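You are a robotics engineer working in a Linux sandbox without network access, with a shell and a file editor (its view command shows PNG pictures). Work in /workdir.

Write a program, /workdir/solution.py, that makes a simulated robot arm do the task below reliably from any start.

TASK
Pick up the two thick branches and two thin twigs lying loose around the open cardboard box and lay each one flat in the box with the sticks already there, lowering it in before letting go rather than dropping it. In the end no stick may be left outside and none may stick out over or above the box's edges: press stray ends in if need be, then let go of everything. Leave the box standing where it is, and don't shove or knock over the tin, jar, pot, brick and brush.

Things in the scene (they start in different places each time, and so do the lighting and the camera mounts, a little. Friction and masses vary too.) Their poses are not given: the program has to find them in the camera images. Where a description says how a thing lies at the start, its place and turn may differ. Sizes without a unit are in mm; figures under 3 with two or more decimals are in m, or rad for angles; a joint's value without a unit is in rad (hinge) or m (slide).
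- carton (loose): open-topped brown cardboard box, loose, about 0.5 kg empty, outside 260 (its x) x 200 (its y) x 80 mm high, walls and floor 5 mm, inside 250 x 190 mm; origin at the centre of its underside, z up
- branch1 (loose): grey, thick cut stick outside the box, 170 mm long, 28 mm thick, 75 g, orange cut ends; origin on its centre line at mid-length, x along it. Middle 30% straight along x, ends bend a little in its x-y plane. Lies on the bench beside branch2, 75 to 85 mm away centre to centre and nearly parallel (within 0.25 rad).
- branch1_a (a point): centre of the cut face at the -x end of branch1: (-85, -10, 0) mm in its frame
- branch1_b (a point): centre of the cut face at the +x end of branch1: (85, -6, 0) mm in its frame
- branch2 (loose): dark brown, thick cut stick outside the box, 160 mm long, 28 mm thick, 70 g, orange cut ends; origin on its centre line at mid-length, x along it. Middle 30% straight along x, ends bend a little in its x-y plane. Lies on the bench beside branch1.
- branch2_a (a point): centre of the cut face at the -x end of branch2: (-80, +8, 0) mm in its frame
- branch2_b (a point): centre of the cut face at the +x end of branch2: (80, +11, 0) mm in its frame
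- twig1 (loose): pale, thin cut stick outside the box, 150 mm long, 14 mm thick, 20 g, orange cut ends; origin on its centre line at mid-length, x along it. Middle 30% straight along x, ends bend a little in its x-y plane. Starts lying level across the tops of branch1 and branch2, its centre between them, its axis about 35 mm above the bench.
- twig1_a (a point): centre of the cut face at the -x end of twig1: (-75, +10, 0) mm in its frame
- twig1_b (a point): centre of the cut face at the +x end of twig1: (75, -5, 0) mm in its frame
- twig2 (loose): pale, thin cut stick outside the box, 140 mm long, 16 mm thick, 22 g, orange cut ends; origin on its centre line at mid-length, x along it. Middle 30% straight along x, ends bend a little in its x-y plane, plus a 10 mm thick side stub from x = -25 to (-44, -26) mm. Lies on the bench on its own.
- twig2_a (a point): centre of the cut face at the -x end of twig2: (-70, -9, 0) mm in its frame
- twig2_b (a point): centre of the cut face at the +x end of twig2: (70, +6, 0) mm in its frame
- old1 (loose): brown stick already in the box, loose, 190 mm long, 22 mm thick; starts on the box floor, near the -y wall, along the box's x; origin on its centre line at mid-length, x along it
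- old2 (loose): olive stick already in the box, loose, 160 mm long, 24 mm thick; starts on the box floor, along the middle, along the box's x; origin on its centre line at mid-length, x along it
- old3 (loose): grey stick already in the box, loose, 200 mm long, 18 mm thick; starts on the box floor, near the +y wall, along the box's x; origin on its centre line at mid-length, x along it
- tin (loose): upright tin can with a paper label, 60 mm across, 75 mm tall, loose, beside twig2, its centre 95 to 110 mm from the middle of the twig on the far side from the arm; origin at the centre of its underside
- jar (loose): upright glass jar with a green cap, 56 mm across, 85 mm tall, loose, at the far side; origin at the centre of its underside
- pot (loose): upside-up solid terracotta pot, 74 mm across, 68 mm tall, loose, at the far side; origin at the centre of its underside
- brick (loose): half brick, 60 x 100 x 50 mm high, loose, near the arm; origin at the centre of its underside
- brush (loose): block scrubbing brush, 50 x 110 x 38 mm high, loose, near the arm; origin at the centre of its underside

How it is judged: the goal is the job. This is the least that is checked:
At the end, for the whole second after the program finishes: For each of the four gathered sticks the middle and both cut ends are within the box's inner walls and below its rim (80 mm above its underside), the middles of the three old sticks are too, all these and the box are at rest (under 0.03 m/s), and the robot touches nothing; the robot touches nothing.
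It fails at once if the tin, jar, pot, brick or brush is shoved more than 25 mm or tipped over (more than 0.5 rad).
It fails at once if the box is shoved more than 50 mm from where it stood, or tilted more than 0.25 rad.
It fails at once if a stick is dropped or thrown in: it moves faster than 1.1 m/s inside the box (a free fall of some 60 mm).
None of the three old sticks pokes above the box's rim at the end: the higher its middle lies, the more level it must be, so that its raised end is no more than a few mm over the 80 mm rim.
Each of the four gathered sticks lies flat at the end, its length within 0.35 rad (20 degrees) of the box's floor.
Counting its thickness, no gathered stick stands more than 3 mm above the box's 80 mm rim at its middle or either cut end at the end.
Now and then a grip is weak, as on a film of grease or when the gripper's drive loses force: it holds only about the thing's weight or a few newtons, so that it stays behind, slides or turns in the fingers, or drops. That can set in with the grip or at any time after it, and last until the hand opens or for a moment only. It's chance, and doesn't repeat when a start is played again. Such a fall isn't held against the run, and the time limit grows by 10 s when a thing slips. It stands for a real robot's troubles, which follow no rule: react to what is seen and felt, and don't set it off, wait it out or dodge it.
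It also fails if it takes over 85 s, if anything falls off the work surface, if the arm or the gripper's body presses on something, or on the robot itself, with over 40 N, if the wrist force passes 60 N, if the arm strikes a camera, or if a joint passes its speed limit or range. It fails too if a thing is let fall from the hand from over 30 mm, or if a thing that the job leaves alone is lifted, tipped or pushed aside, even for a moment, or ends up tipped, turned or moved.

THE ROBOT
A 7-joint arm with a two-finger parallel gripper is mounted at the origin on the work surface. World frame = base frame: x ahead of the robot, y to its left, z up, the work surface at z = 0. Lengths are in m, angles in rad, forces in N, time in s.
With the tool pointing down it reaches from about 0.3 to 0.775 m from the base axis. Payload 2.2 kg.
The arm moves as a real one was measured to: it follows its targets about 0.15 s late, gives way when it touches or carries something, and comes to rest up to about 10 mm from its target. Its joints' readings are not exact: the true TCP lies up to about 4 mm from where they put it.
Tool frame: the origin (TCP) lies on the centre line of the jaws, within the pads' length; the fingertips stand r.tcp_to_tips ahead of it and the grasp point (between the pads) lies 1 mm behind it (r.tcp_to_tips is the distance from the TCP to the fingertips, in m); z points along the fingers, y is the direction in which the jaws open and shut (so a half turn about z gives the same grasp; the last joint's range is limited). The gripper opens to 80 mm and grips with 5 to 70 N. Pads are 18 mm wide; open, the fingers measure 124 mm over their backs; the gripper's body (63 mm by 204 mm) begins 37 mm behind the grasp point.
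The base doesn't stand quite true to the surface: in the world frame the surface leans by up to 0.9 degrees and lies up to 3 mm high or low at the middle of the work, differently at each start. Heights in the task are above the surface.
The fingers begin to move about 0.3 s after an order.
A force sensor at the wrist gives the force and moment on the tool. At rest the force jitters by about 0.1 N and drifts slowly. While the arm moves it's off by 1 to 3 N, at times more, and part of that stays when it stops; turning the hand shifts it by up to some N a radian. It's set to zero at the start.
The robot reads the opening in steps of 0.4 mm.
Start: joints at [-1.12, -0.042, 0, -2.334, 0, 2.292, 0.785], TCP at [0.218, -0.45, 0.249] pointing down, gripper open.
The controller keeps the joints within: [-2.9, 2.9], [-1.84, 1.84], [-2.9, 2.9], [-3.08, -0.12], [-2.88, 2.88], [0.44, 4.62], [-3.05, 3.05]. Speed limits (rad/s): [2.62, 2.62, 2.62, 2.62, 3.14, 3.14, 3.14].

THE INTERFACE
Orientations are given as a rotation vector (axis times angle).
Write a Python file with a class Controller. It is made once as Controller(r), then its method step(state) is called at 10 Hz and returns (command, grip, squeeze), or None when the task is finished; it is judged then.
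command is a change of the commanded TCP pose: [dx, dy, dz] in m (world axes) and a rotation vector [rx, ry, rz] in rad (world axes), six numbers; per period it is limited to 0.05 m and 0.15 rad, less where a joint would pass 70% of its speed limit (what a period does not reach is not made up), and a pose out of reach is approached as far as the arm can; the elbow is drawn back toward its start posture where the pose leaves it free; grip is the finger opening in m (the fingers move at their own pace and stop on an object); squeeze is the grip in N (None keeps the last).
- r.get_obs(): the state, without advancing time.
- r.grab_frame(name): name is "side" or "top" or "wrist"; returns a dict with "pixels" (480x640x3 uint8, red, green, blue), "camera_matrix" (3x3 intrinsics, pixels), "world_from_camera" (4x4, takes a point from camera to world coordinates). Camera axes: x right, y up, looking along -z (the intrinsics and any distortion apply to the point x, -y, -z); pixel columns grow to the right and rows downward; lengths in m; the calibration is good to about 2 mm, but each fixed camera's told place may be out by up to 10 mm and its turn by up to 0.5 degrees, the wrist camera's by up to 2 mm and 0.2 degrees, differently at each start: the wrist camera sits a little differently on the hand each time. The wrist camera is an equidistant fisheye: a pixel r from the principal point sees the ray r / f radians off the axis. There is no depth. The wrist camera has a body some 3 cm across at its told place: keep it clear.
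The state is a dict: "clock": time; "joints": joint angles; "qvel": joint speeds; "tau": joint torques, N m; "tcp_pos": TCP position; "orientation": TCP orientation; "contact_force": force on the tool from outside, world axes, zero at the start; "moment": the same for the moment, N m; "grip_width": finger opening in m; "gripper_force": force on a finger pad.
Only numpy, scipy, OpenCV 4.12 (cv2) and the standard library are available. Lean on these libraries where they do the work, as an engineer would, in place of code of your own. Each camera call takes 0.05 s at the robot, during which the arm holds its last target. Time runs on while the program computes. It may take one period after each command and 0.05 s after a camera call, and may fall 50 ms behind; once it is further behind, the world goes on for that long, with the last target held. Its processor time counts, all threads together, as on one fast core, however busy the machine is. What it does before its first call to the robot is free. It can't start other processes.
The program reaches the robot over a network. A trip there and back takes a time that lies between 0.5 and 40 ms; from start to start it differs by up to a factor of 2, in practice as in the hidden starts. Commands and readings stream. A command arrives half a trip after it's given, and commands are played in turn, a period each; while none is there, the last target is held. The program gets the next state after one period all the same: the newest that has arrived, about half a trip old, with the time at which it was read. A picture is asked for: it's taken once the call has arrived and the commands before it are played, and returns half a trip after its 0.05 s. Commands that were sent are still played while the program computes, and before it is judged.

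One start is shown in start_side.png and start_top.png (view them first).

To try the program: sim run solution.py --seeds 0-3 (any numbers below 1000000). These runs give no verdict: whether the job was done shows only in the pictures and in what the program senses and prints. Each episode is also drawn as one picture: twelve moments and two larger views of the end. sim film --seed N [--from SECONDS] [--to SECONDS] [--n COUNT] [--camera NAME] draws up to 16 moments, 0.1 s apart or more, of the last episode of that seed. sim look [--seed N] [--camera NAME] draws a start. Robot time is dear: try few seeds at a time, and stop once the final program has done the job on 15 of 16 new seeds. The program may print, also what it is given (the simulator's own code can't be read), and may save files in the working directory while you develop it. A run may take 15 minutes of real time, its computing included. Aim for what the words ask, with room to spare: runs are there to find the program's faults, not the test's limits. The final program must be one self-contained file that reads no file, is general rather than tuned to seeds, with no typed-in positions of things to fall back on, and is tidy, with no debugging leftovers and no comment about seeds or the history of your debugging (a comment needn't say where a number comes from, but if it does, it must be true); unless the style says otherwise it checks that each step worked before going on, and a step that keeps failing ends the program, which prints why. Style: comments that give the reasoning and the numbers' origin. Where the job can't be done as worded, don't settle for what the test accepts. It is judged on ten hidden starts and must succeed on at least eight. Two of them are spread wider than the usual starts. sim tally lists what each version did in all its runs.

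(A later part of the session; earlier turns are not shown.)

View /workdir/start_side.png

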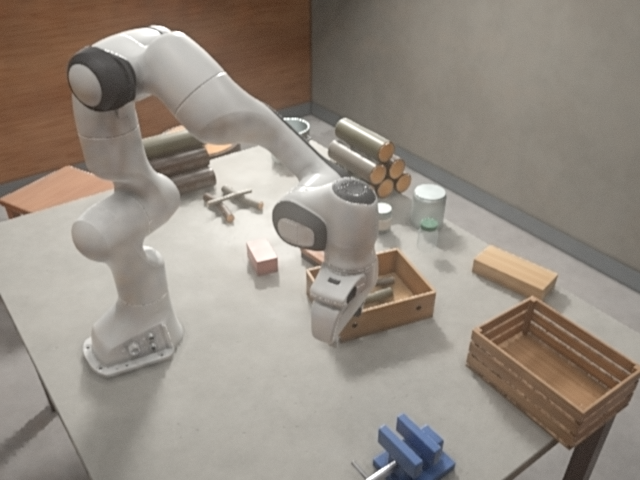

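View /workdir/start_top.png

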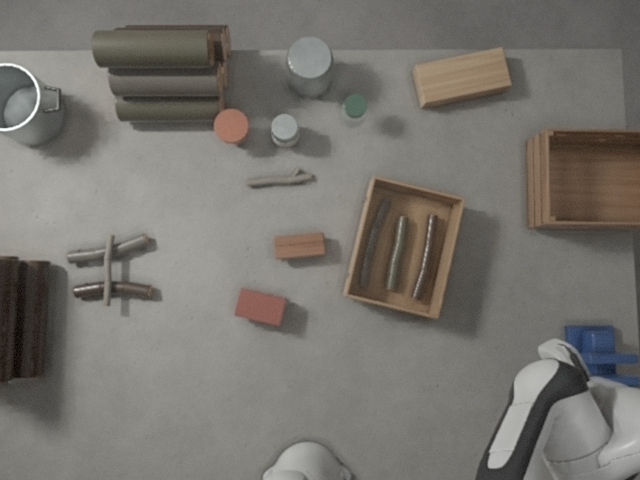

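```bash
cd /workdir; cat > solution.py <<'E'
"""Gather two branches and two twigs and lay them flat in the cardboard box.

The top camera maps the box and the things to keep clear of, and suggests where sticks lie.
The wrist camera then measures each stick (on the bench, in the hand, in the box) and the box's
rim by fitting their known outlines, so the arm's and cameras' offsets largely cancel.

The sticks go in crosswise, side by side on the old ones: only then does the gripper's body
(204 mm along the jaws) lie along the box (250 x 190 mm inside), so that a stick can be lowered
until it rests. Every grasp and placing is chosen by checking a hand model against the scene.

Lengths are in m, angles in rad. A hand pose is [x, y, z, yaw, pitch, roll] of the TCP, with
pitch = roll = 0 pointing straight down; the tool's x axis then has the heading yaw.
"""
import itertools
from dataclasses import dataclass, replace

import cv2
import numpy as np
from scipy.optimize import least_squares
from scipy.spatial import cKDTree
from scipy.spatial.transform import Rotation

cv2.setNumThreads(1)  # all threads' time is charged, so more of them gain nothing

# ---------------------------------------------------------------- sizes from the task's text

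BOX_HALF = np.array([0.130, 0.100])
BOX_WALL = 0.005
BOX_RIM = 0.080
BED = BOX_WALL + 0.024          # top of the thickest old stick, on which the new ones come to lie
STUB = np.array([[-0.025, 0, 0], [-0.044, -0.026, 0]])
STUB_RADIUS = 0.005
PILE_TWIG_HEIGHT = 0.035
OPEN = 0.080
REACH = (0.28, 0.775)
TIME_LIMIT = 85.0
SLIP_BONUS = 10.0

# ---------------------------------------------------------------- choices

PERIOD = 0.1
LAG = 0.235                     # from giving a target to reading the arm there (measured)
SQUEEZE = 30.0                  # some 40 times the heaviest stick's weight
LOOK_HEIGHT = 0.165             # lowest TCP height from which all four rims of the box show
CLOSE_HEIGHT = 0.120            # fingertips and a held stick clear the jar (85 mm) by 20 mm
TOUCH = 4.0                     # just over the force sensor's error in motion (1 to 3 N)
BUMP = 9.0                      # the same for faster moves, far below the 40 N limit
TRIES = 5                       # per stick


class GiveUp(Exception):
    """The job can't be finished; the message says why."""


class Retry(Exception):
    """This try at a stick failed, and the stick has to be looked for again."""


# ---------------------------------------------------------------- geometry

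def unit(v):
    return v / (np.linalg.norm(v, axis=-1, keepdims=True) + 1e-12)


def wrap(angle, period=2 * np.pi):
    return (angle + period / 2) % period - period / 2


def heading(v):
    return np.arctan2(v[..., 1], v[..., 0])


def rot_z(angle):
    return Rotation.from_rotvec(np.multiply.outer(angle, [0, 0, 1])).as_matrix()


def tool_axes(pose):
    return Rotation.from_euler("ZYX", pose[..., 3:] + [0, 0, np.pi]).as_matrix()


def carry_points(points, pos, R):
    """Points of a body frame in the world, for one pose or a stack of them."""
    return points @ np.swapaxes(R, -1, -2) + pos[..., None, :]


def combinations(*values):
    return np.stack(np.meshgrid(*values, indexing="ij"), -1).reshape(-1, len(values))


def rect_distance(xy, centre, yaw, half):
    """Signed distance from points to a rectangle, negative inside."""
    q = abs((xy - centre) @ rot_z(yaw)[:2, :2]) - half
    u, v = q[..., 0], q[..., 1]
    return np.hypot(np.maximum(u, 0), np.maximum(v, 0)) + np.minimum(np.maximum(u, v), 0)


def prism_distance(flat, above):
    """Distance to an upright prism, given the distances from its outline and over its top."""
    return (np.hypot(np.maximum(flat, 0), np.maximum(above, 0))
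            + np.minimum(np.maximum(flat, above), 0))


@dataclass(frozen=True)
class Kind:
    """A stick's shape: straight in the middle 30 %, its ends offset sideways by `bend`."""
    name: str
    length: float
    radius: float
    bend: tuple
    stub: bool = False

    @property
    def thick(self):
        return self.radius > 0.01

    def centre(self, s):
        s, h = np.asarray(s, float), self.length / 2
        y = np.interp(s, [-h, -0.3 * h, 0.3 * h, h], [self.bend[0], 0, 0, self.bend[1]])
        return np.stack([s, y, np.zeros_like(s)], -1)

    def tangent(self, s):
        return unit(self.centre(np.minimum(s + 0.004, self.length / 2))
                    - self.centre(np.maximum(s - 0.004, -self.length / 2)))

    def spine(self):
        """Points along the centre line, the stub's too; the first 21 run from end to end."""
        points = self.centre(np.linspace(-0.5, 0.5, 21) * self.length)
        return np.vstack([points, np.linspace(*STUB, 4)[1:]]) if self.stub else points


TWIG1 = Kind("twig1", 0.150, 0.007, (0.010, -0.005))
TWIG2 = Kind("twig2", 0.140, 0.008, (-0.009, 0.006), stub=True)
BRANCH1 = Kind("branch1", 0.170, 0.014, (-0.010, -0.006))
BRANCH2 = Kind("branch2", 0.160, 0.014, (0.008, 0.011))
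KINDS = (TWIG1, TWIG2, BRANCH1, BRANCH2)


@dataclass(eq=False)
class Stick:
    kind: Kind
    pos: np.ndarray
    R: np.ndarray
    score: float = 0.0          # share of its outline that the picture confirmed

    def spine(self):
        return carry_points(self.kind.spine(), self.pos, self.R)

    def ends(self):
        return self.spine()[[0, 20]]

    def direction(self):
        return unit(np.diff(self.ends(), axis=0)[0])

    def slope(self):
        return abs(np.arcsin(self.direction()[2]))

    def into_frame(self, pos, R):
        return replace(self, pos=(self.pos - pos) @ R, R=R.T @ self.R)

    def out_of_frame(self, pos, R):
        return replace(self, pos=pos + R @ self.pos, R=R @ self.R)

    def nudged(self, change, pivot, frame):
        """Pose(s) after a shift and a turn (6 numbers, in `frame`) about the point `pivot`."""
        turn = Rotation.from_rotvec(change[..., 3:] @ frame.T).as_matrix()
        return pivot + change[..., :3] @ frame.T + turn @ (self.pos - pivot), turn @ self.R

    def plan_gap(self, points):
        """Distance of each point from the centre line, seen from above."""
        return cKDTree(self.spine()[:, :2]).query(points[..., :2])[0]

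    def same_as(self, other):
        return np.mean(self.plan_gap(other.spine()) < 0.016) > 0.5

    def lies_under(self, other):
        gap, nearest = cKDTree(self.spine()[:, :2]).query(other.spine()[:, :2])
        i = gap.argmin()
        return gap[i] < 0.008 and other.spine()[i, 2] > self.spine()[nearest[i], 2]


@dataclass
class Box:
    pos: np.ndarray
    yaw: float

    def outside(self, points):
        """Distance beyond the inner walls, seen from above."""
        return rect_distance(points[..., :2], self.pos[:2], self.yaw, BOX_HALF - BOX_WALL)

    def distance(self, points):
        """Distance to the walls."""
        flat = abs(self.outside(points) - BOX_WALL / 2) - BOX_WALL / 2
        return prism_distance(flat, points[..., 2] - self.pos[2] - BOX_RIM)

    def holds(self, stick):
        """Whether the stick lies as the job asks: inside, below the rim and flat."""
        spine = stick.spine()
        return (self.outside(spine).max() < 0.004 and stick.slope() < 0.28
                and spine[:, 2].max() + stick.kind.radius < self.pos[2] + BOX_RIM)


# ---------------------------------------------------------------- the hand's shape

def finger_points(opening):
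    """Edges of both fingers: 20 mm wide, 13 mm thick at the tip and 22 mm at the root."""
    return np.array([[x, side * (opening / 2 + t), z]
                     for side in (-1, 1) for x in (-0.010, 0, 0.010)
                     for z, back in ((0.008, 0.013), (-0.004, 0.016), (-0.018, 0.022),
                                     (-0.038, 0.022)) for t in (0, back)])


def body_points():
    """The body's lower edge (63 x 204 mm, 38 mm behind the TCP), its ends, and the camera."""
    sides = combinations([-0.0315, 0.0315], np.linspace(-0.102, 0.102, 24), [-0.038])
    ends = combinations(np.linspace(-0.0315, 0.0315, 5), [-0.102, 0.102], [-0.038, -0.06, -0.09])
    camera = combinations([0.048, 0.065, 0.082], [-0.031, -0.014, 0.003], [-0.067])
    return np.vstack([sides, ends, camera])


BODY = body_points()


def wrist_yaw(yaw, xy, near):
    """The equivalent of `yaw` closest to `near` that the last joint reaches at xy, else NaN.

    Pointing down, that joint reads 0.785 - (yaw - bearing); 0.35 rad of its range is kept free.
    """
    middle = heading(xy) + 0.785
    yaw = middle + wrap(yaw - middle)
    return np.where(abs(yaw - middle) < 2.7, yaw, np.nan) + 0 * near


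# ---------------------------------------------------------------- pictures

def sample(image, uv, outside):
    maps = uv.reshape(-1, uv.shape[-2], 2).astype(np.float32)
    values = cv2.remap(image, maps, None, cv2.INTER_LINEAR, borderValue=(outside,) * 4)
    return values.reshape(uv.shape[:-1] + image.shape[2:])


class View:
    """One calibrated picture. `hand` (position, axes, opening) marks it as the wrist camera's.

    Sticks and bench are much alike in brightness, but the sticks are a little redder, so the
    work is done on `tint`: red less blue, balanced so that the commonest surface in the picture
    reads zero both in light and in shadow. The hand's own pixels are NaN.
    """

    def __init__(self, frame, hand=None):
        self.fisheye = hand is not None
        self.K = np.array(frame["camera_matrix"])
        world_from_camera = np.array(frame["world_from_camera"])
        self.eye = world_from_camera[:3, 3]
        self.R = world_from_camera[:3, :3] * [1, -1, -1]
        red, green, blue = cv2.split(
            cv2.GaussianBlur(frame["pixels"].astype(np.float32), (0, 0), 0.8) + 4)
        self.redness = np.log(red / blue)
        counts, edges = np.histogram(self.redness[:400:4, ::4], 280, (-0.4, 1.0))
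        self.ground = edges[np.convolve(counts, np.hanning(9), "same").argmax()] + 0.0025
        self.warm = self.redness - np.float32(self.ground)
        self.green = np.log(green / np.sqrt(red * blue))
        self.tint = (red - np.float32(np.exp(self.ground)) * blue) / np.median(green[::4, ::4])
        self.layers = np.dstack([self.tint, np.log(green)])
        if self.fisheye:
            self.layers[self.hand_mask(*hand)] = np.nan

    def hand_mask(self, pos, R, opening):
        rows, columns = np.ogrid[:480, :640]
        # The body's edge, read off the pictures: row 435 in the middle, 390 at the sides.
        mask = (rows > 428 - 45 * ((columns - 330) / 320) ** 2).astype(np.uint8)
        for finger in np.split(carry_points(finger_points(opening), pos, R), 2):
            hull = cv2.convexHull(self.project(finger).astype(np.int32))
            cv2.fillConvexPoly(mask, hull, 1)
            cv2.polylines(mask, [hull], True, 1, 15)
        return mask > 0

    def project(self, points):
        c = (points - self.eye) @ self.R
        if self.fisheye:
            r = np.hypot(c[..., 0], c[..., 1]) + 1e-9
            scale = np.arctan2(r, c[..., 2]) / r
        else:
            scale = 1 / c[..., 2]
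        return c[..., :2] * scale[..., None] * self.K[[0, 1], [0, 1]] + self.K[:2, 2]

    def read(self, image, points, outside=np.nan):
        return sample(image, self.project(points), outside)

    def plan(self, image, grid, z):
        """The image as a map: what it shows at the grid's points, taken at height z."""
        return self.read(image, np.dstack([grid, np.full(grid.shape[:2], z)]), 0)


CELL = 0.004


def make_grid(centre, half):
    x, y = (c + np.arange(-round(h / CELL), round(h / CELL) + 1) * CELL
            for c, h in zip(centre, half))
    return np.dstack(np.meshgrid(x, y, indexing="ij"))


BENCH = make_grid((0.52, 0), (0.40, 0.72))   # all that the arm and its hand can get to


def correlate(image, kernel):
    return cv2.filter2D(image, -1, kernel.astype(np.float32), borderType=cv2.BORDER_REPLICATE)


def disc(diameter):
    return cv2.getStructuringElement(cv2.MORPH_ELLIPSE, (int(diameter / CELL) | 1,) * 2)


def find_shape(image, half, rounding, yaws, band):
    """Place, turn and contrast of the rounded rectangle that stands out most on a BENCH map."""
    patch = make_grid((0, 0), [np.hypot(*half) + rounding + band] * 2)
    best = (None, None, -np.inf)
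    for yaw in yaws:
        d = rect_distance(patch, 0, yaw, np.array(half)) - rounding
        inner, outer = (d <= 0) & (d > -band), (d > 0) & (d < band)
        score = correlate(image, inner / inner.sum() - outer / outer.sum())
        if score.max() > best[2]:
            best = (BENCH.reshape(-1, 2)[score.argmax()], yaw, score.max())
    return best


def find_bars(image, grid, thick, allowed, count, either_sign):
    """Stick-wide stripes that differ from both their flanks: a list of (score, xy, yaw)."""
    radius = 0.013 if thick else 0.007
    patch, line = make_grid((0, 0), (0.036, 0.036)), make_grid((0, 0), (0.064, 0.064))
    yaws, scores = np.radians(np.arange(0, 180, 12)), []
    for yaw in yaws:
        def strip(points, offset, half):
            weight = np.clip(0.5 - rect_distance(
                points, offset * rot_z(yaw)[:2, 1], yaw, np.array(half)) / CELL, 0, 1)
            return weight / weight.sum()
        core = strip(patch, 0, (0.014, radius - 0.003))
        left, right = (correlate(image, core - strip(patch, side * (radius + 0.008), (0.014, 0.004)))
                       for side in (-1, 1))
        ridge = np.minimum(left, right)
        if either_sign:
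            ridge = np.maximum(ridge, np.minimum(-left, -right))
        scores.append(correlate(np.tanh(np.maximum(ridge, 0) / 0.04), strip(line, 0, (0.06, 0.003))))
    scores, bars = np.array(scores) * allowed, []
    while len(bars) < count and scores.max() > 0.12:
        k, i, j = np.unravel_index(scores.argmax(), scores.shape)
        bars.append((scores[k, i, j], grid[i, j], yaws[k]))
        same = rect_distance(grid, grid[i, j], yaws[k], np.array([0.08, 0.018])) < 0
        for alike in np.flatnonzero(abs(wrap(yaws - yaws[k], np.pi)) < 0.7):
            scores[alike, same] = 0
    return bars


# ---------------------------------------------------------------- fitting outlines

def silhouette(kind, pos, R, eye, count):
    """Outline points of a stick as seen from `eye`, and the outward direction at each."""
    s = np.linspace(-0.47, 0.47, count) * kind.length
    centre, tangent, radius = kind.centre(s), kind.tangent(s), np.full(count, kind.radius)
    if kind.stub:
        along = np.linspace(0.55, 0.9, max(2, count // 6))[:, None]
        centre = np.vstack([centre, STUB[0] + along * (STUB[1] - STUB[0])])
        tangent = np.vstack([tangent, unit(STUB[1] - STUB[0]) + 0 * along])
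        radius = np.r_[radius, np.full(len(along), STUB_RADIUS)]
    ends = np.array([-0.5, 0.5]) * kind.length
    centre = carry_points(np.vstack([centre, kind.centre(ends)]), pos, R)
    tangent = np.vstack([tangent, kind.tangent(ends) * [[-1], [1]]]) @ np.swapaxes(R, -1, -2)
    towards = eye - centre
    facing = np.sum(towards * tangent, -1, keepdims=True)
    towards = towards - facing * tangent
    sine = np.r_[radius, 0, 0][:, None] / np.maximum(
        np.linalg.norm(towards, axis=-1, keepdims=True), 0.02)
    towards = unit(towards)
    across = np.cross(tangent, towards)
    points, outward = [], []
    for side in (-1, 1):        # the lines where the rays graze the bark
        normal = (side * np.sqrt(1 - sine ** 2) * across + sine * towards)[..., :-2, :]
        points.append(centre[..., :-2, :] + radius[:, None] * normal)
        outward.append(normal)
    # A cut face turned to the eye is outlined by its far arc, one turned away by its near arc.
    arc = (-np.sign(facing) * towards)[..., -2:, :]
    for angle in np.linspace(-0.6, 0.6, max(3, count // 4)):
        points.append(centre[..., -2:, :] + kind.radius * (
            np.cos(angle) * arc + np.sin(angle) * across[..., -2:, :]))
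        outward.append(tangent[..., -2:, :])
    return np.concatenate(points, -2), np.concatenate(outward, -2)


def outline_match(view, kind, pos, R):
    """For a stack of poses: how evenly tinted the stick is, and how unlike its surroundings."""
    points, outward = silhouette(kind, pos, R, view.eye, 12)
    gap = 0.003 if view.fisheye else 0.005      # wider than the colour blur of either camera
    inner, outer = (view.read(view.layers, points + side * gap * outward) for side in (-1, 1))
    seen = np.isfinite(inner[..., 0] + outer[..., 0])
    inner, outer = np.where(seen[..., None], inner, 0), np.where(seen[..., None], outer, 0)
    total = seen.sum(-1)
    own = (inner[..., 0].sum(-1) / np.maximum(total, 1))[..., None]
    tint = np.tanh((abs(outer[..., 0] - own) - 0.7 * abs(inner[..., 0] - own)) / 0.05)
    shade = np.tanh(abs(outer[..., 1] - inner[..., 1]) / 0.2)
    votes = (0.8 * np.maximum(tint, -0.2) + 0.2 * shade) * seen
    return (votes.sum(-1) + 0.25 * (seen.shape[-1] - total)) / seen.shape[-1]


def search_stick(view, stick, spread, pivot, frame, rounds=5, count=120):
    """Cross-entropy search around a pose, for when it is too far off for the edge fit."""
    random = np.random.default_rng(0)
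    mean, root = np.zeros(6), np.diag(spread)
    for _ in range(rounds):
        changes = mean + random.standard_normal((count, 6)) @ root.T
        changes[0] = mean
        scores = outline_match(view, stick.kind, *stick.nudged(changes, pivot, frame))
        scores -= 0.005 * np.sum((changes / spread) ** 2, -1)
        elite = changes[np.argsort(-scores)[:count // 10]]
        mean = elite.mean(0)
        root = np.linalg.cholesky(np.cov(elite.T) + np.diag((0.12 * np.array(spread)) ** 2))
    return Stick(stick.kind, *stick.nudged(elite[0], pivot, frame), scores.max())


def fit_edges(view, outline, sigma, reaches, strength):
    """Least-squares fit of outline(change) -> (points, outward) to the picture's edges.

    Each round looks `reach` pixels either way across the outline; `sigma` is the prior on the
    change. Returns the change, and the share of the visible outline that lies on an edge.
    """
    change = np.zeros(len(sigma))
    for reach in reaches:
        points, outward = outline(change)
        uv = view.project(points)
        along = view.project(points + 1e-3 * unit(np.cross(outward, points - view.eye))) - uv
        normal = unit(along[:, ::-1] * [1, -1])
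        normal *= np.sign(np.sum(normal * (view.project(points + 1e-3 * outward) - uv), -1))[:, None]
        steps = np.arange(-reach - 1.5, reach + 1.6, 0.5)
        profile = sample(view.layers, uv[:, None] + steps[:, None] * normal[:, None], np.nan)
        edge, steps = strength(profile[:, 6:] - profile[:, :-6]), steps[3:-3]
        seen = np.isfinite(edge[:, abs(steps) <= 3]).all(1)
        edge = np.nan_to_num(edge)
        peak = (edge * np.exp(-0.5 * (steps / reach) ** 2)).argmax(1)
        found = seen & (edge[np.arange(len(peak)), peak] > 1)
        if found.sum() < 8:
            return change, 0.0
        target = uv + steps[peak, None] * normal

        def misses(c):
            return np.sum((view.project(outline(c)[0]) - target) * normal, -1)[found]

        # arcsinh tames the pull of edges that belong to something else.
        change = least_squares(lambda c: np.r_[np.arcsinh(misses(c) / max(1, reach / 5)), c / sigma],
                               change, x_scale=sigma, max_nfev=5).x
    return change, np.sum(abs(misses(change)) < 1.6) / max(seen.sum(), 0.3 * len(seen))


def fit_stick(view, stick, sigma, pivot, frame, reaches=(9, 5, 3)):
    def outline(change):
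        return silhouette(stick.kind, *stick.nudged(change, pivot, frame), view.eye, 24)

    def strength(step):         # brightness counts less than tint, as shadows have edges too
        return np.hypot(step[..., 0] / 0.015, 2 * np.tanh(step[..., 1] / 0.2))

    change, score = fit_edges(view, outline, np.array(sigma), reaches, strength)
    return Stick(stick.kind, *stick.nudged(change, pivot, frame), score)


def fit_box(view, box):
    """The box, from the outer edge of its rim as the wrist camera sees it from above."""
    t = np.linspace(-0.92, 0.92, 20)
    sides = [(combinations(t, [s]), [0, s, 0]) for s in (-1, 1)]
    sides += [(combinations([s], t), [s, 0, 0]) for s in (-1, 1)]
    rim = np.vstack([np.c_[xy * BOX_HALF, np.full(len(t), BOX_RIM)] for xy, _ in sides])
    normals = np.repeat([n for _, n in sides], len(t), axis=0)

    def outline(change):
        R = rot_z(box.yaw + change[3])
        return carry_points(rim, box.pos + change[:3], R), normals @ R.T

    change, score = fit_edges(view, outline, np.array([0.02, 0.02, 0.01, 0.1]), (50, 20, 8, 4),
                              lambda step: -step[..., 0] / 0.06)
    return Box(box.pos + change[:3], box.yaw + change[3]), score


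# Spreads and priors: shifts along, across and up, then roll, pitch and yaw.
LYING = (0.015, 0.015, 0.010, 0.05, 0.02, 0.15)
FALLEN = (0.020, 0.015, 0.020, 0.4, 0.25, 0.15)
GRIPPED = (0.008, 0.002, 0.004, 0.15, 0.10, 0.15)
TURNED = (0.025, 0.002, 0.006, 0.5, 0.6, 0.15)
GOOD_FIT = 0.6


def refit_stick(view, stick, prior):
    """Measure again a stick whose pose is known to some millimetres."""
    frame = rot_z(heading(stick.direction()))
    fit = fit_stick(view, stick, prior, stick.pos, frame, (14, 6, 3))
    if fit.score < 0.8:
        rough = search_stick(view, stick, 0.5 * np.array(prior), stick.pos, frame)
        fit = max(fit, fit_stick(view, rough, prior, rough.pos, frame), key=lambda s: s.score)
    return fit


def bark_doubt(view, stick):
    """A penalty for a fit whose colour isn't this stick's bark.

    As log(red / blue) over the bench's, branch2 measures about 0.2, the other sticks 0.05 to
    0.12 and cardboard 0.45. Over the box there is no such reference, as the camera balances
    its white anew; there bark only has to be greyer than the cardboard.
    """
    warm = np.median(view.read(view.warm, stick.spine()[2:19], 0))
    if view.ground > 0.25:
        low, high = -1.0, -0.1
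    else:
        low, high = (0.12, 0.35) if stick.kind is BRANCH2 else (0.02, 0.17)
    return min(0.5, 4 * max(0, low - warm, warm - high))


def find_sticks(view, centre, kinds, known, fallen):
    """Look for the given kinds around a point of the wrist picture, passing over `known` ones."""
    grid = make_grid(centre, (0.2, 0.2))
    image = view.plan(view.tint, grid, 0.025)
    allowed = np.isfinite(view.plan(view.layers[..., 0].copy(), grid, 0.025))
    allowed &= np.linalg.norm(grid - centre, axis=-1) < 0.15
    bars = {thick: find_bars(image, grid, thick, allowed, 7 if fallen else 4, fallen)
            for thick in {kind.thick for kind in kinds}}
    prior = FALLEN if fallen else LYING
    options = []
    for kind in kinds:
        z = 0.03 if fallen else PILE_TWIG_HEIGHT if kind is TWIG1 else kind.radius
        rough = []
        for (_, xy, yaw), turn, flip in itertools.product(
                bars[kind.thick], (0, np.pi), (1, -1) if fallen else (1,)):
            ray = np.r_[xy, 0.025] - view.eye
            pos = view.eye + ray * (z - view.eye[2]) / ray[2]
            R = rot_z(yaw + turn) @ np.diag([1, flip, flip])
            stick = Stick(kind, pos - R[:, 1] * np.mean(kind.bend) / 3, R)
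            if not any(stick.same_as(other) for other in known):
                spread = np.array(prior) * [1, 0.25, 0.6, 1, 1, 0.5]
                stick = search_stick(view, stick, spread, pos, rot_z(yaw), 4, 80)
                stick.score -= bark_doubt(view, stick)
                rough.append(stick)
        fits = []
        for stick in sorted(rough, key=lambda s: -s.score)[:6 if fallen else 3]:
            fit = fit_stick(view, stick, prior, stick.pos, rot_z(heading(stick.direction())))
            fit.score -= bark_doubt(view, fit) + (0 if fallen else 10 * max(0, abs(fit.pos[2] - z) - 0.012))
            if fit.score > GOOD_FIT:
                fits.append(fit)
        options.append(fits + [None])
    # One stick in the picture may suit two kinds: take the best set that uses none twice.
    sets = ([s for s in choice if s] for choice in itertools.product(*options))
    return max((c for c in sets if not any(a.same_as(b) for a, b in itertools.combinations(c, 2))),
               key=lambda c: sum(s.score - GOOD_FIT for s in c))


# ---------------------------------------------------------------- the scene from the top camera

class Scene:
    """The box's rough place and everything that must not be touched, from the first picture."""

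    def __init__(self, view):
        self.view = view
        self.offsets = []       # (where, arm's position less this camera's) at known sticks
        turns = np.radians(np.arange(-90, 90, 6))
        cardboard = np.clip(view.plan(view.warm, BENCH, BOX_RIM) - 0.1, 0, 0.12) / 0.12
        xy, yaw, contrast = find_shape(cardboard, BOX_HALF + 0.003, 0, turns, 0.024)
        if contrast < 0.5:
            raise GiveUp("the top camera doesn't show the box")
        self.box = Box(np.r_[xy, 0], yaw)

        # Each thing's top face, by its colour: (map, half size, rounding, height). The levels
        # are about half of what the face measures in log colour ratios over the bench.
        green = view.green - np.median(view.green)
        faces = {"jar": (green / 0.12, (0, 0), 0.028, 0.085),
                 "tin": (-view.warm / 0.06, (0, 0), 0.030, 0.075),
                 "brick": (-green / 0.14, (0.050, 0.030), 0, 0.050),
                 "pot": (-green / 0.08, (0, 0), 0.037, 0.068),
                 "brush": (view.warm / 0.30, (0.055, 0.025), 0, 0.038)}
        taken = rect_distance(BENCH, xy, yaw, BOX_HALF) < 0.012
        self.things = {}
        for name, (image, half, rounding, height) in faces.items():
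            face = np.clip(view.plan(image, BENCH, height), 0, 1) * ~taken
            xy, yaw, contrast = find_shape(face, half, rounding, [0] if rounding else turns, 0.014)
            if contrast < 0.25:
                raise GiveUp(f"the top camera doesn't show the {name}")
            self.things[name] = (xy, yaw, np.array(half), rounding, height)
            taken |= rect_distance(BENCH, xy, yaw, np.array(half)) < rounding + 0.012

        # Whatever else is coloured or dark and broader than a stick is clutter.
        bright = view.layers[..., 1] - np.median(view.layers[..., 1])
        odd = ((abs(view.warm) > 0.1) | (bright < -0.8)).astype(np.float32)
        odd = cv2.morphologyEx(np.uint8(view.plan(odd, BENCH, 0.04) > 0.5), cv2.MORPH_CLOSE, disc(0.012))
        clutter = cv2.morphologyEx(odd & ~taken, cv2.MORPH_OPEN, disc(0.06))
        self.clutter_distance = CELL * cv2.distanceTransform(1 - clutter, cv2.DIST_L2, 5)
        self.bare = ~taken & (self.clutter_distance > 0.03)

    def register(self, stick):
        """Find an untouched stick in this picture too, to learn the camera's offset there."""
        shifts = combinations(*[np.arange(-0.026, 0.027, 0.002)] * 2, [0])
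        points, outward = silhouette(stick.kind, stick.pos, stick.R, self.view.eye, 16)
        inner, outer = (self.view.read(self.view.tint, points - shifts[:, None] + g * outward, 0)
                        for g in (-0.004, 0.005))
        self.offsets.append((stick.pos[:2], shifts[np.tanh((inner - outer) / 0.05).mean(1).argmax(), :2]))

    def offset(self, xy):
        if not self.offsets:
            return np.zeros(2)
        places, shifts = map(np.array, zip(*self.offsets))
        return np.average(shifts, 0, 1 / (np.sum((places - xy) ** 2, -1) + 0.1 ** 2))

    def distance(self, points, box, bench_z):
        """Distance from points (all near one another) to the box's walls and the things."""
        middle = points.reshape(-1, 3).mean(0)[:2]
        xy, z = points[..., :2] - self.offset(middle), points[..., 2] - bench_z
        cells = (xy - BENCH[0, 0])[..., ::-1] / CELL
        # The clutter's height is unknown; it is taken to reach up to the whole hand.
        nearest = np.minimum(box.distance(points), sample(self.clutter_distance, cells, 1))
        for centre, yaw, half, rounding, height in self.things.values():
            if np.linalg.norm(centre - middle) < 0.3:
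                flat = rect_distance(xy, centre, yaw, half) - rounding
                nearest = np.minimum(nearest, prism_distance(flat, z - height))
        return nearest

    def stick_sites(self, view):
        """Places in a top picture that look like a stick on the bench, the likeliest first."""
        image = np.clip(view.plan(view.tint, BENCH, 0.015), -0.01, 0.12)
        allowed = self.bare & (np.linalg.norm(BENCH, axis=-1) < REACH[1])
        bars = [bar for thick in (False, True)
                for bar in find_bars(image, BENCH, thick, allowed, 6, False)]
        return [(xy, yaw) for _, xy, yaw in sorted(bars, key=lambda bar: -bar[0])]


# ---------------------------------------------------------------- choosing grasps and places

def stick_distance(points, sticks):
    nearest = np.full(points.shape[:-1], 1.0)
    for stick in sticks:
        gap = cKDTree(stick.spine()).query(points, distance_upper_bound=0.05)[0]
        nearest = np.minimum(nearest, gap - stick.kind.radius)
    return nearest


def shortfall(gaps, wanted):
    """Cost of the least gap per option: none at `wanted`, 9 at a quarter of it."""
    return (4 * np.maximum(0, 1 - gaps.min(-1) / wanted)) ** 2


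def cheapest(cost, extra):
    """Index of the least cost + extra(indices), trying only options that could still win."""
    order = np.argsort(cost)[:np.isfinite(cost).sum()]
    best, lowest = None, np.inf
    for start in range(0, len(order), 150):
        batch = order[start:start + 150]
        if cost[batch[0]] > lowest:
            break
        total = cost[batch] + extra(batch)
        if total.min() < lowest:
            best, lowest = batch[total.argmin()], total.min()
    return best


@dataclass
class Grasp:
    pose: np.ndarray
    opening: float
    held: Stick                 # in the tool frame, once the jaws have shut


def plan_grasp(stick, scene, box, others, hand_yaw, bench_z):
    """The grasp nearest to "square, in the middle" that keeps the hand clear of everything.

    Square across twig2 the body would come down on the tin. So the jaws may also stand askew
    or to one side: shutting then swings the stick into line, and that swing is checked too.
    """
    kind = stick.kind
    s, skew, side, roll, flip = combinations(
        np.arange(-0.042, 0.043, 0.007), np.arange(-7, 8) * 0.125, [-0.012, 0, 0.012],
        [-0.2, 0, 0.2], [0, np.pi]).T
    point = stick.pos + kind.centre(s) @ stick.R.T
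    yaw = wrist_yaw(heading(kind.tangent(s) @ stick.R.T) + skew + flip, point, hand_yaw)
    # The skewed stick's width between the 20 mm fingers, and 10 mm to spare on each side.
    opening = (2 * kind.radius + 0.02 * abs(np.sin(skew))) / np.cos(skew) + 2 * abs(side) + 0.02
    pos = point + side[:, None] * np.stack([-np.sin(yaw), np.cos(yaw), 0 * yaw], -1)
    poses = np.c_[pos, yaw, 0 * yaw, roll]
    cost = ((s / (0.012 if kind.thick else 0.018)) ** 2 + (skew / 0.4) ** 2 + (side / 0.012) ** 2
            + (roll / 0.12) ** 2 + 0.3 * abs(yaw - hand_yaw))
    reach = np.linalg.norm(pos[:, :2], axis=-1)
    cost[(opening > OPEN) | (reach < REACH[0]) | (reach > REACH[1])] = np.nan
    spread = finger_points(1.0) - finger_points(0.0)
    resting = min(0.008, scene.distance(stick.spine(), box, bench_z).min() - kind.radius)

    def swung(i, share):
        return (point[i] + share * (pos[i] - point[i])
                + np.einsum("...ij,...j", rot_z(share * skew[i]), stick.pos - point[i]),
                rot_z(share * skew[i]) @ stick.R)

    def crowding(i):
        R = tool_axes(poses[i])
        body = carry_points(BODY, pos[i], R)
        fingers = carry_points(finger_points(0.0) + opening[i, None, None] * spread, pos[i], R)
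        swing = np.concatenate([carry_points(kind.spine(), *swung(i, k)) for k in (0.5, 1)], 1)
        hand = np.concatenate([body, fingers], 1)
        fixed = scene.distance(hand, box, bench_z)
        swing = scene.distance(swing, box, bench_z) - kind.radius + 0.008 - resting
        penalty = (2 * shortfall(fixed, 0.016) + shortfall(swing, 0.008)
                   + shortfall(stick_distance(hand, others), 0.006)
                   + shortfall(stick_distance(fingers, [stick]), 0.006))
        return np.where((fixed.min(-1) > 0.004) & (swing.min(-1) > 0), penalty, np.inf)

    i = cheapest(cost, crowding)
    if i is None:
        return None
    return Grasp(poses[i], opening[i], Stick(kind, *swung(i, 1)).into_frame(pos[i], tool_axes(poses[i])))


def plan_place(held, box, others, hand_yaw):
    """The hand pose that rests the held stick across the box, beside those already there.

    Twigs aim for 21 mm and branches for 68 mm either side of the middle: that leaves a
    finger's room between neighbours and keeps all on the old sticks. Off the middle the hand
    rolls a little, which lifts the end of its body over the near wall.
    """
    kind = held.kind
    x, skew, roll, raised, flip = combinations(
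        np.arange(-0.084, 0.085, 0.004), [-0.3, -0.15, 0, 0.15, 0.3], np.arange(-4, 5) * 0.06,
        [0, 0.016, 0.028], [0, np.pi]).T
    along = held.direction() * np.sign(held.direction()[0])
    pitch = np.clip(-np.arcsin(along[2]), -0.3, 0.3)
    target = box.pos + x[:, None] * rot_z(box.yaw)[:, 0]
    yaw = wrist_yaw(box.yaw + np.pi / 2 + flip + skew + heading(along), target, hand_yaw)
    poses = np.c_[target, np.nan_to_num(yaw), np.full(len(x), pitch), roll]
    R = tool_axes(poses)
    spine = held.spine() @ np.swapaxes(R, -1, -2)
    poses[:, :2] -= ((spine[:, 0] + spine[:, 20]) / 4 + spine[:, 10] / 2)[:, :2]
    poses[:, 2] += BED + raised + kind.radius - spine[:, 3:18, 2].min(1)
    cost = (((abs(x) - (0.068 if kind.thick else 0.021)) / 0.008) ** 2 + (skew / 0.12) ** 2
            + (roll / 0.15) ** 2 + 1500 * raised + 2 * abs(yaw - hand_yaw))
    cost[(np.linalg.norm(poses[:, :2], axis=-1) > REACH[1])
         | (BED + raised + 2 * kind.radius > BOX_RIM - 0.004)] = np.nan
    fingers = finger_points(2 * kind.radius + 0.012)

    def crowding(i):
        body, tips = (carry_points(p, poses[i, :3], R[i]) for p in (BODY, fingers))
        stick = spine[i] + poses[i, None, :3]
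        walls = box.distance(np.concatenate([body, tips], 1))
        over_bed = body[..., 2] - box.pos[2] - BED
        beside = stick_distance(stick, others) - kind.radius + raised[i, None] / 2
        penalty = (shortfall(walls, 0.011) + shortfall(over_bed, 0.012)
                   + shortfall(stick_distance(body, others), 0.010)
                   + 0.5 * shortfall(stick_distance(tips, others), 0.005)
                   + 0.5 * shortfall(beside, 0.010)
                   + shortfall(-box.outside(stick) - kind.radius * abs(np.sin(skew[i, None])), 0.008))
        return np.where(walls.min(-1) > 0.003, penalty, np.inf)

    i = cheapest(cost, crowding)
    return None if i is None else poses[i]


# ---------------------------------------------------------------- motion

class Arm:
    """Moves as generators, each yielding one command per period."""

    def __init__(self, state):
        self.state = state
        pos, R = self.measured()
        yaw, pitch, roll = Rotation.from_matrix(R).as_euler("ZYX")
        self.pose = np.r_[pos, yaw, pitch, wrap(roll - np.pi)]   # where the hand should be
        self.sent = self.pose.copy()                             # the controller's target
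        self.trim = np.zeros(6)
        self.history = [(state["clock"], self.pose)]
        self.opening = OPEN
        self.holding = None     # the width below which the held stick has gone

    def measured(self):
        return (np.array(self.state["tcp_pos"]),
                Rotation.from_rotvec(self.state["orientation"]).as_matrix())

    def error(self, pose):
        pos, R = self.measured()
        return wrap(pose - np.r_[pos, Rotation.from_matrix(R).as_euler("ZYX") - [0, 0, np.pi]])

    def force(self):
        return np.array(self.state["contact_force"])

    def tick(self, pose, trim=True):
        """Command one pose. Friction leaves the arm up to 10 mm off its target, so the error
        is integrated into a trim on the axes that are standing still."""
        now = self.state["clock"]
        self.history = self.history[-6:] + [(now, pose)]
        times, poses = map(np.array, zip(*self.history))
        error = self.error(np.array([np.interp(now - LAG, times, p) for p in poses.T]))
        still = np.ptp(poses[-5:], axis=0) < [0.008] * 2 + [0.002] + [0.04] * 3
        if trim:
            self.trim += 0.25 * error * still
            self.trim *= np.where(still, 1, 0.9)
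            limit = np.array([0.02] * 3 + [0.06] * 3)
            self.trim = np.clip(self.trim, -limit, limit)
        # Stay within the 0.05 m and 0.15 rad per period, as what is cut off isn't made up.
        step = pose + self.trim - self.sent
        step /= max(1, np.linalg.norm(step[:3]) / 0.049, np.linalg.norm(step[3:]) / 0.145)
        turn = Rotation.from_matrix(tool_axes(self.sent + step) @ tool_axes(self.sent).T)
        self.pose, self.sent = pose, self.sent + step
        yield np.r_[step[:3], turn.as_rotvec()], self.opening, SQUEEZE

    def lost(self):
        return self.holding is not None and self.state["grip_width"] < self.holding

    def wait(self, seconds, trim=True):
        for _ in range(round(seconds / PERIOD)):
            yield from self.tick(self.pose, trim)

    def settle(self, tolerance=0.002, patience=1.2):
        for i in range(round(patience / PERIOD)):
            error = self.error(self.pose)
            if (i >= 2 and np.linalg.norm(error[:3]) < tolerance
                    and np.abs(self.state["qvel"]).max() < 0.05):
                return
            yield from self.tick(self.pose)

    def move(self, goal, speed=0.42):
        """Go round the base to a pose, at even speed between ramps of 0.3 s."""
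        def polar(pose):
            return np.r_[np.hypot(*pose[:2]), heading(pose[:2]), pose[2:]]

        start, span = polar(self.pose), polar(goal) - polar(self.pose)
        way = np.linalg.norm(span[:3] * [1, max(start[0], start[0] + span[0]), 1])
        # The last joint turns by yaw less bearing; 1.8 rad/s is under 70 % of its limit.
        seconds = max(way / speed, abs(span[0]) / 0.25, abs(span[2]) / 0.22,
                      np.linalg.norm(span[3:]) / 1.35, abs(span[3] - span[1]) / 1.8)
        shares = np.cumsum(np.convolve(np.ones(max(1, int(np.ceil(seconds / PERIOD)))), np.ones(3)))
        for share in shares / shares[-1]:
            r, bearing, *rest = start + share * span
            yield from self.tick(np.r_[r * np.cos(bearing), r * np.sin(bearing), rest])
            if self.lost():
                return

    def rise(self, z):
        if self.pose[2] < z:
            yield from self.move(np.r_[self.pose[:2], z, self.pose[3:]])

    def lower(self, z, slow_from):
        """Go straight down to z, creeping below `slow_from`. Returns whether it met something;
        if so the hand is left just clear of it."""
        rest, speed, arrived = self.force(), 0.0, 0
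        while arrived < 3 and not self.lost():
            height = self.state["tcp_pos"][2]
            push = self.force() - rest
            creeping = height < slow_from + 0.004
            if push[2] > (TOUCH if creeping else BUMP) or np.linalg.norm(push) > 1.5 * BUMP:
                yield from self.tick(np.r_[self.pose[:2], height + 0.001, self.pose[3:]], False)
                yield from self.wait(0.2, False)
                return True
            rest += 0.1 * np.clip(push, -2, 2)      # follow the sensor's drift in motion
            speed = min(speed + 0.04, 0.12, max(0.025, 4 * (self.pose[2] - slow_from)))
            arrived += self.pose[2] <= z
            yield from self.tick(np.r_[self.pose[:2], max(z, self.pose[2] - speed * PERIOD),
                                       self.pose[3:]], not arrived)
        return False

    def set_jaws(self, opening):
        """Order an opening and wait until the fingers have moved and stopped."""
        self.opening = opening
        yield from self.wait(0.4, False)
        for _ in range(20):
            before = self.state["grip_width"]
            yield from self.wait(PERIOD, False)
            if abs(self.state["grip_width"] - before) < 0.0005:
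                return


# ---------------------------------------------------------------- the job

class Controller:
    def __init__(self, r):
        self.r = r
        self.arm = None
        self.scene = self.box = None
        self.box_measured = False
        self.sticks = {}        # kind -> last measured pose, for those whose place is known
        self.sites = []         # places the top camera suggests, not yet looked at
        self.lost_at = {}       # kind -> where the hand was when it lost track of the stick
        self.job = self.run()

    def step(self, state):
        if self.arm is None:
            self.arm = Arm(state)
        self.arm.state = state
        try:
            return next(self.job, None)
        except GiveUp as reason:
            print(f"Giving up at {state['clock']:.1f} s: {reason}")
            return None

    def say(self, text):
        print(f"{self.arm.state['clock']:5.1f} s  {text}")

    def run(self):
        top = View(self.r.grab_frame("top"))
        self.scene = Scene(top)
        self.box = self.scene.box
        self.sites = self.scene.stick_sites(top)
        tries = dict.fromkeys(KINDS, 0)
        while left := [kind for kind in KINDS if not self.is_done(kind)]:
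            kind = self.next_kind(left)
            if kind is None:
                yield from self.search([k for k in left if k not in self.sticks])
                continue
            tries[kind] += 1
            if tries[kind] > TRIES:
                raise GiveUp(f"{kind.name} isn't in the box after {TRIES} tries")
            try:
                held = yield from self.pick(kind)
                yield from self.place(held)
            except Retry as reason:
                self.say(f"{kind.name}: {reason}")
        self.say("all four sticks lie flat in the box")

    def is_done(self, kind):
        return kind in self.sticks and self.box.holds(self.sticks[kind])

    def others(self, kind):
        return [stick for k, stick in self.sticks.items() if k is not kind]

    def next_kind(self, left):
        """Twigs first: the hand goes deepest for them, and its body would meet laid branches."""
        if any(kind in self.lost_at for kind in left):
            return None
        free = [k for k in left if k in self.sticks and not any(
            self.sticks[k].lies_under(s) for s in self.others(k) if s.kind in left)]
        if all(k in self.sticks for k in left):
            return (free or left)[0]
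        return next((k for k in free if not k.thick), None)

    # ------------------------------------------------------------ looking

    def look(self):
        frame = self.r.grab_frame("wrist")
        return View(frame, (*self.arm.measured(), self.arm.state["grip_width"]))

    def hover(self, xy, z, yaw, either_way=True):
        """Bring the upright hand over a point, with the heading `yaw` or the opposite one."""
        reach = np.linalg.norm(xy)
        xy = xy * np.clip(reach, REACH[0] + 0.03, REACH[1] - 0.03) / reach
        yaws = wrist_yaw(yaw + np.array([0, np.pi] if either_way else [0]), xy, 0)
        yaw = yaws[np.nanargmin(abs(yaws - self.arm.pose[3]))]
        yield from self.arm.rise(CLOSE_HEIGHT)
        yield from self.arm.move(np.r_[xy, z, yaw, 0, 0])
        yield from self.arm.settle(0.008)

    def view_box(self):
        yield from self.hover(self.box.pos[:2], self.box.pos[2] + LOOK_HEIGHT, self.box.yaw + np.pi / 2)
        for _ in range(3):
            view = self.look()
            box, score = fit_box(view, self.box)
            if score > 0.5:
                self.box, self.box_measured = box, True
                return view
            yield from self.hover(self.box.pos[:2], self.arm.pose[2] + 0.03, self.arm.pose[3])
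        raise GiveUp("the wrist camera can't make out the box's rim")

    def search(self, kinds):
        """Look at one more place for sticks whose place isn't known."""
        self.arm.opening = OPEN
        known = list(self.sticks.values())
        self.sites = [(xy, yaw) for xy, yaw in self.sites
                      if not any(s.plan_gap(xy + self.scene.offset(xy)) < 0.025 for s in known)]
        if not self.sites:
            raise GiveUp("can't find " + ", ".join(kind.name for kind in kinds))
        xy, yaw = self.sites.pop(0)
        yield from self.hover(xy, LOOK_HEIGHT, self.arm.pose[3])
        for stick in find_sticks(self.look(), xy, kinds, known, False):
            self.sticks[stick.kind] = stick
            self.scene.register(stick)

    # ------------------------------------------------------------ picking and placing

    def bench_height(self, stick):
        return 0.0

    def pick(self, kind):
        arm = self.arm
        arm.opening = OPEN
        for _ in range(2):
            stick = self.sticks[kind]
            box = self.box if self.box_measured else Box(
                self.box.pos + np.r_[self.scene.offset(self.box.pos[:2]), 0], self.box.yaw)
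            grasp = plan_grasp(stick, self.scene, box, self.others(kind), arm.pose[3], self.bench_height(stick))
            if grasp is None:
                raise GiveUp(f"no room for the hand around {kind.name}")
            yield from self.hover(grasp.pose[:2], CLOSE_HEIGHT, grasp.pose[3], False)
            fit = refit_stick(self.look(), stick, LYING)
            if fit.score < GOOD_FIT:
                del self.sticks[kind]
                raise Retry("it isn't where it was")
            self.sticks[kind] = fit
            if np.linalg.norm(fit.ends() - stick.ends(), axis=1).max() < 0.02:
                break
        grasp = plan_grasp(fit, self.scene, box, self.others(kind), arm.pose[3], self.bench_height(fit))
        arm.opening = grasp.opening
        yield from arm.move(np.r_[grasp.pose[:2], 0.105, grasp.pose[3:]])
        yield from arm.settle(0.003)
        z = grasp.pose[2]
        met = yield from arm.lower(z - 0.001, z + 0.008)
        if met and arm.pose[2] > z + 0.008:
            raise Retry("the hand met something on the way down")
        yield from arm.set_jaws(0.0)
        del self.sticks[kind]
        arm.holding = kind.radius
        yield from arm.rise(CLOSE_HEIGHT)
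        if arm.lost():
            raise GiveUp("lost")
        return grasp.held

    def measure_held(self, view, held):
        pos, R = self.arm.measured()
        fit = fit_stick(view, held.out_of_frame(pos, R), GRIPPED, pos, R, (24, 10, 5, 3))
        return fit.into_frame(pos, R)

    def place(self, held):
        arm, kind = self.arm, held.kind
        view = yield from self.view_box()
        if arm.lost():
            raise GiveUp("lost")
        held = self.measure_held(view, held)
        pose = plan_place(held, self.box, self.others(kind), arm.pose[3])
        if pose is None:
            raise GiveUp(f"no room in the box for {kind.name}")
        yield from arm.move(np.r_[pose[:2], self.box.pos[2] + CLOSE_HEIGHT - 0.01, pose[3:]])
        yield from arm.settle()
        met = yield from arm.lower(pose[2] - 0.005, pose[2] + 0.006)
        if met and arm.pose[2] > pose[2] + 0.015:
            raise GiveUp("the stick met something on the way down")
        laid = held.out_of_frame(*arm.measured())
        arm.holding = None
        yield from arm.set_jaws(arm.state["grip_width"] + 0.012)
        yield from arm.rise(self.box.pos[2] + 0.10)
        arm.opening = OPEN
        view = yield from self.view_box()
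        self.sticks[kind] = refit_stick(view, laid, FALLEN)
E
cat > dev/mk.py <<'E'
# builds dev/run.py = solution.py + recording wrappers
import sys
open('/workdir/dev/run.py','w').write(open('/workdir/solution.py').read()+open('/workdir/dev/rec.py').read()+(open(sys.argv[1]).read() if len(sys.argv)>1 else ''))
E
cat > dev/t2.py <<'E'
import pickle,glob,cv2,numpy as np,time,sys
sys.path.insert(0,'.')
from solution import *
ds=[pickle.load(open(f,'rb')) for f in sorted(glob.glob('data/start_*.pkl'))]
ims=[]
for n,d in enumerate(ds):
    t=time.process_time()
    v=View(d['top']); sc=Scene(v); t1=time.process_time(); sites=sc.stick_sites(v)
    print(n,'%.2f %.2f'%(t1-t,time.process_time()-t1),len(sites))
    im=d['top']['pixels'][...,::-1].copy()
    def pts(m,z,c):
        for p in v.project(np.c_[BENCH[m],np.full(m.sum(),z)]): cv2.circle(im,tuple(np.int32(np.round(p))),0,c,-1)
    for name,(xy,yaw,half,r,h) in sc.things.items():
        pts(abs(rect_distance(BENCH,xy,yaw,half)-r)<0.002,h,(0,255,0)); cv2.putText(im,name,tuple(np.int32(v.project(np.r_[xy,h]))),0,0.4,(255,255,255))
    pts(abs(rect_distance(BENCH,sc.box.pos[:2],sc.box.yaw,BOX_HALF))<0.002,0.08,(255,0,0))
    pts(sc.clutter_distance==0,0.04,(0,0,255))
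    for k,(xy,yaw) in enumerate(sites):
        e=v.project(np.r_[xy,0.015]+np.outer([-.05,.05],rot_z(yaw)[:,0])).astype(int)
        cv2.line(im,e[0],e[1],(0,255,255)); cv2.putText(im,str(k),tuple(e[1]),0,0.4,(0,0,0))
    ims.append(im[60:400])
for k in range(2): cv2.imwrite('pics/m%d.png'%k,np.vstack([np.hstack(ims[i:i+3]) for i in range(12*k,12*k+12,3)]))
E
python3 dev/t2.py
```

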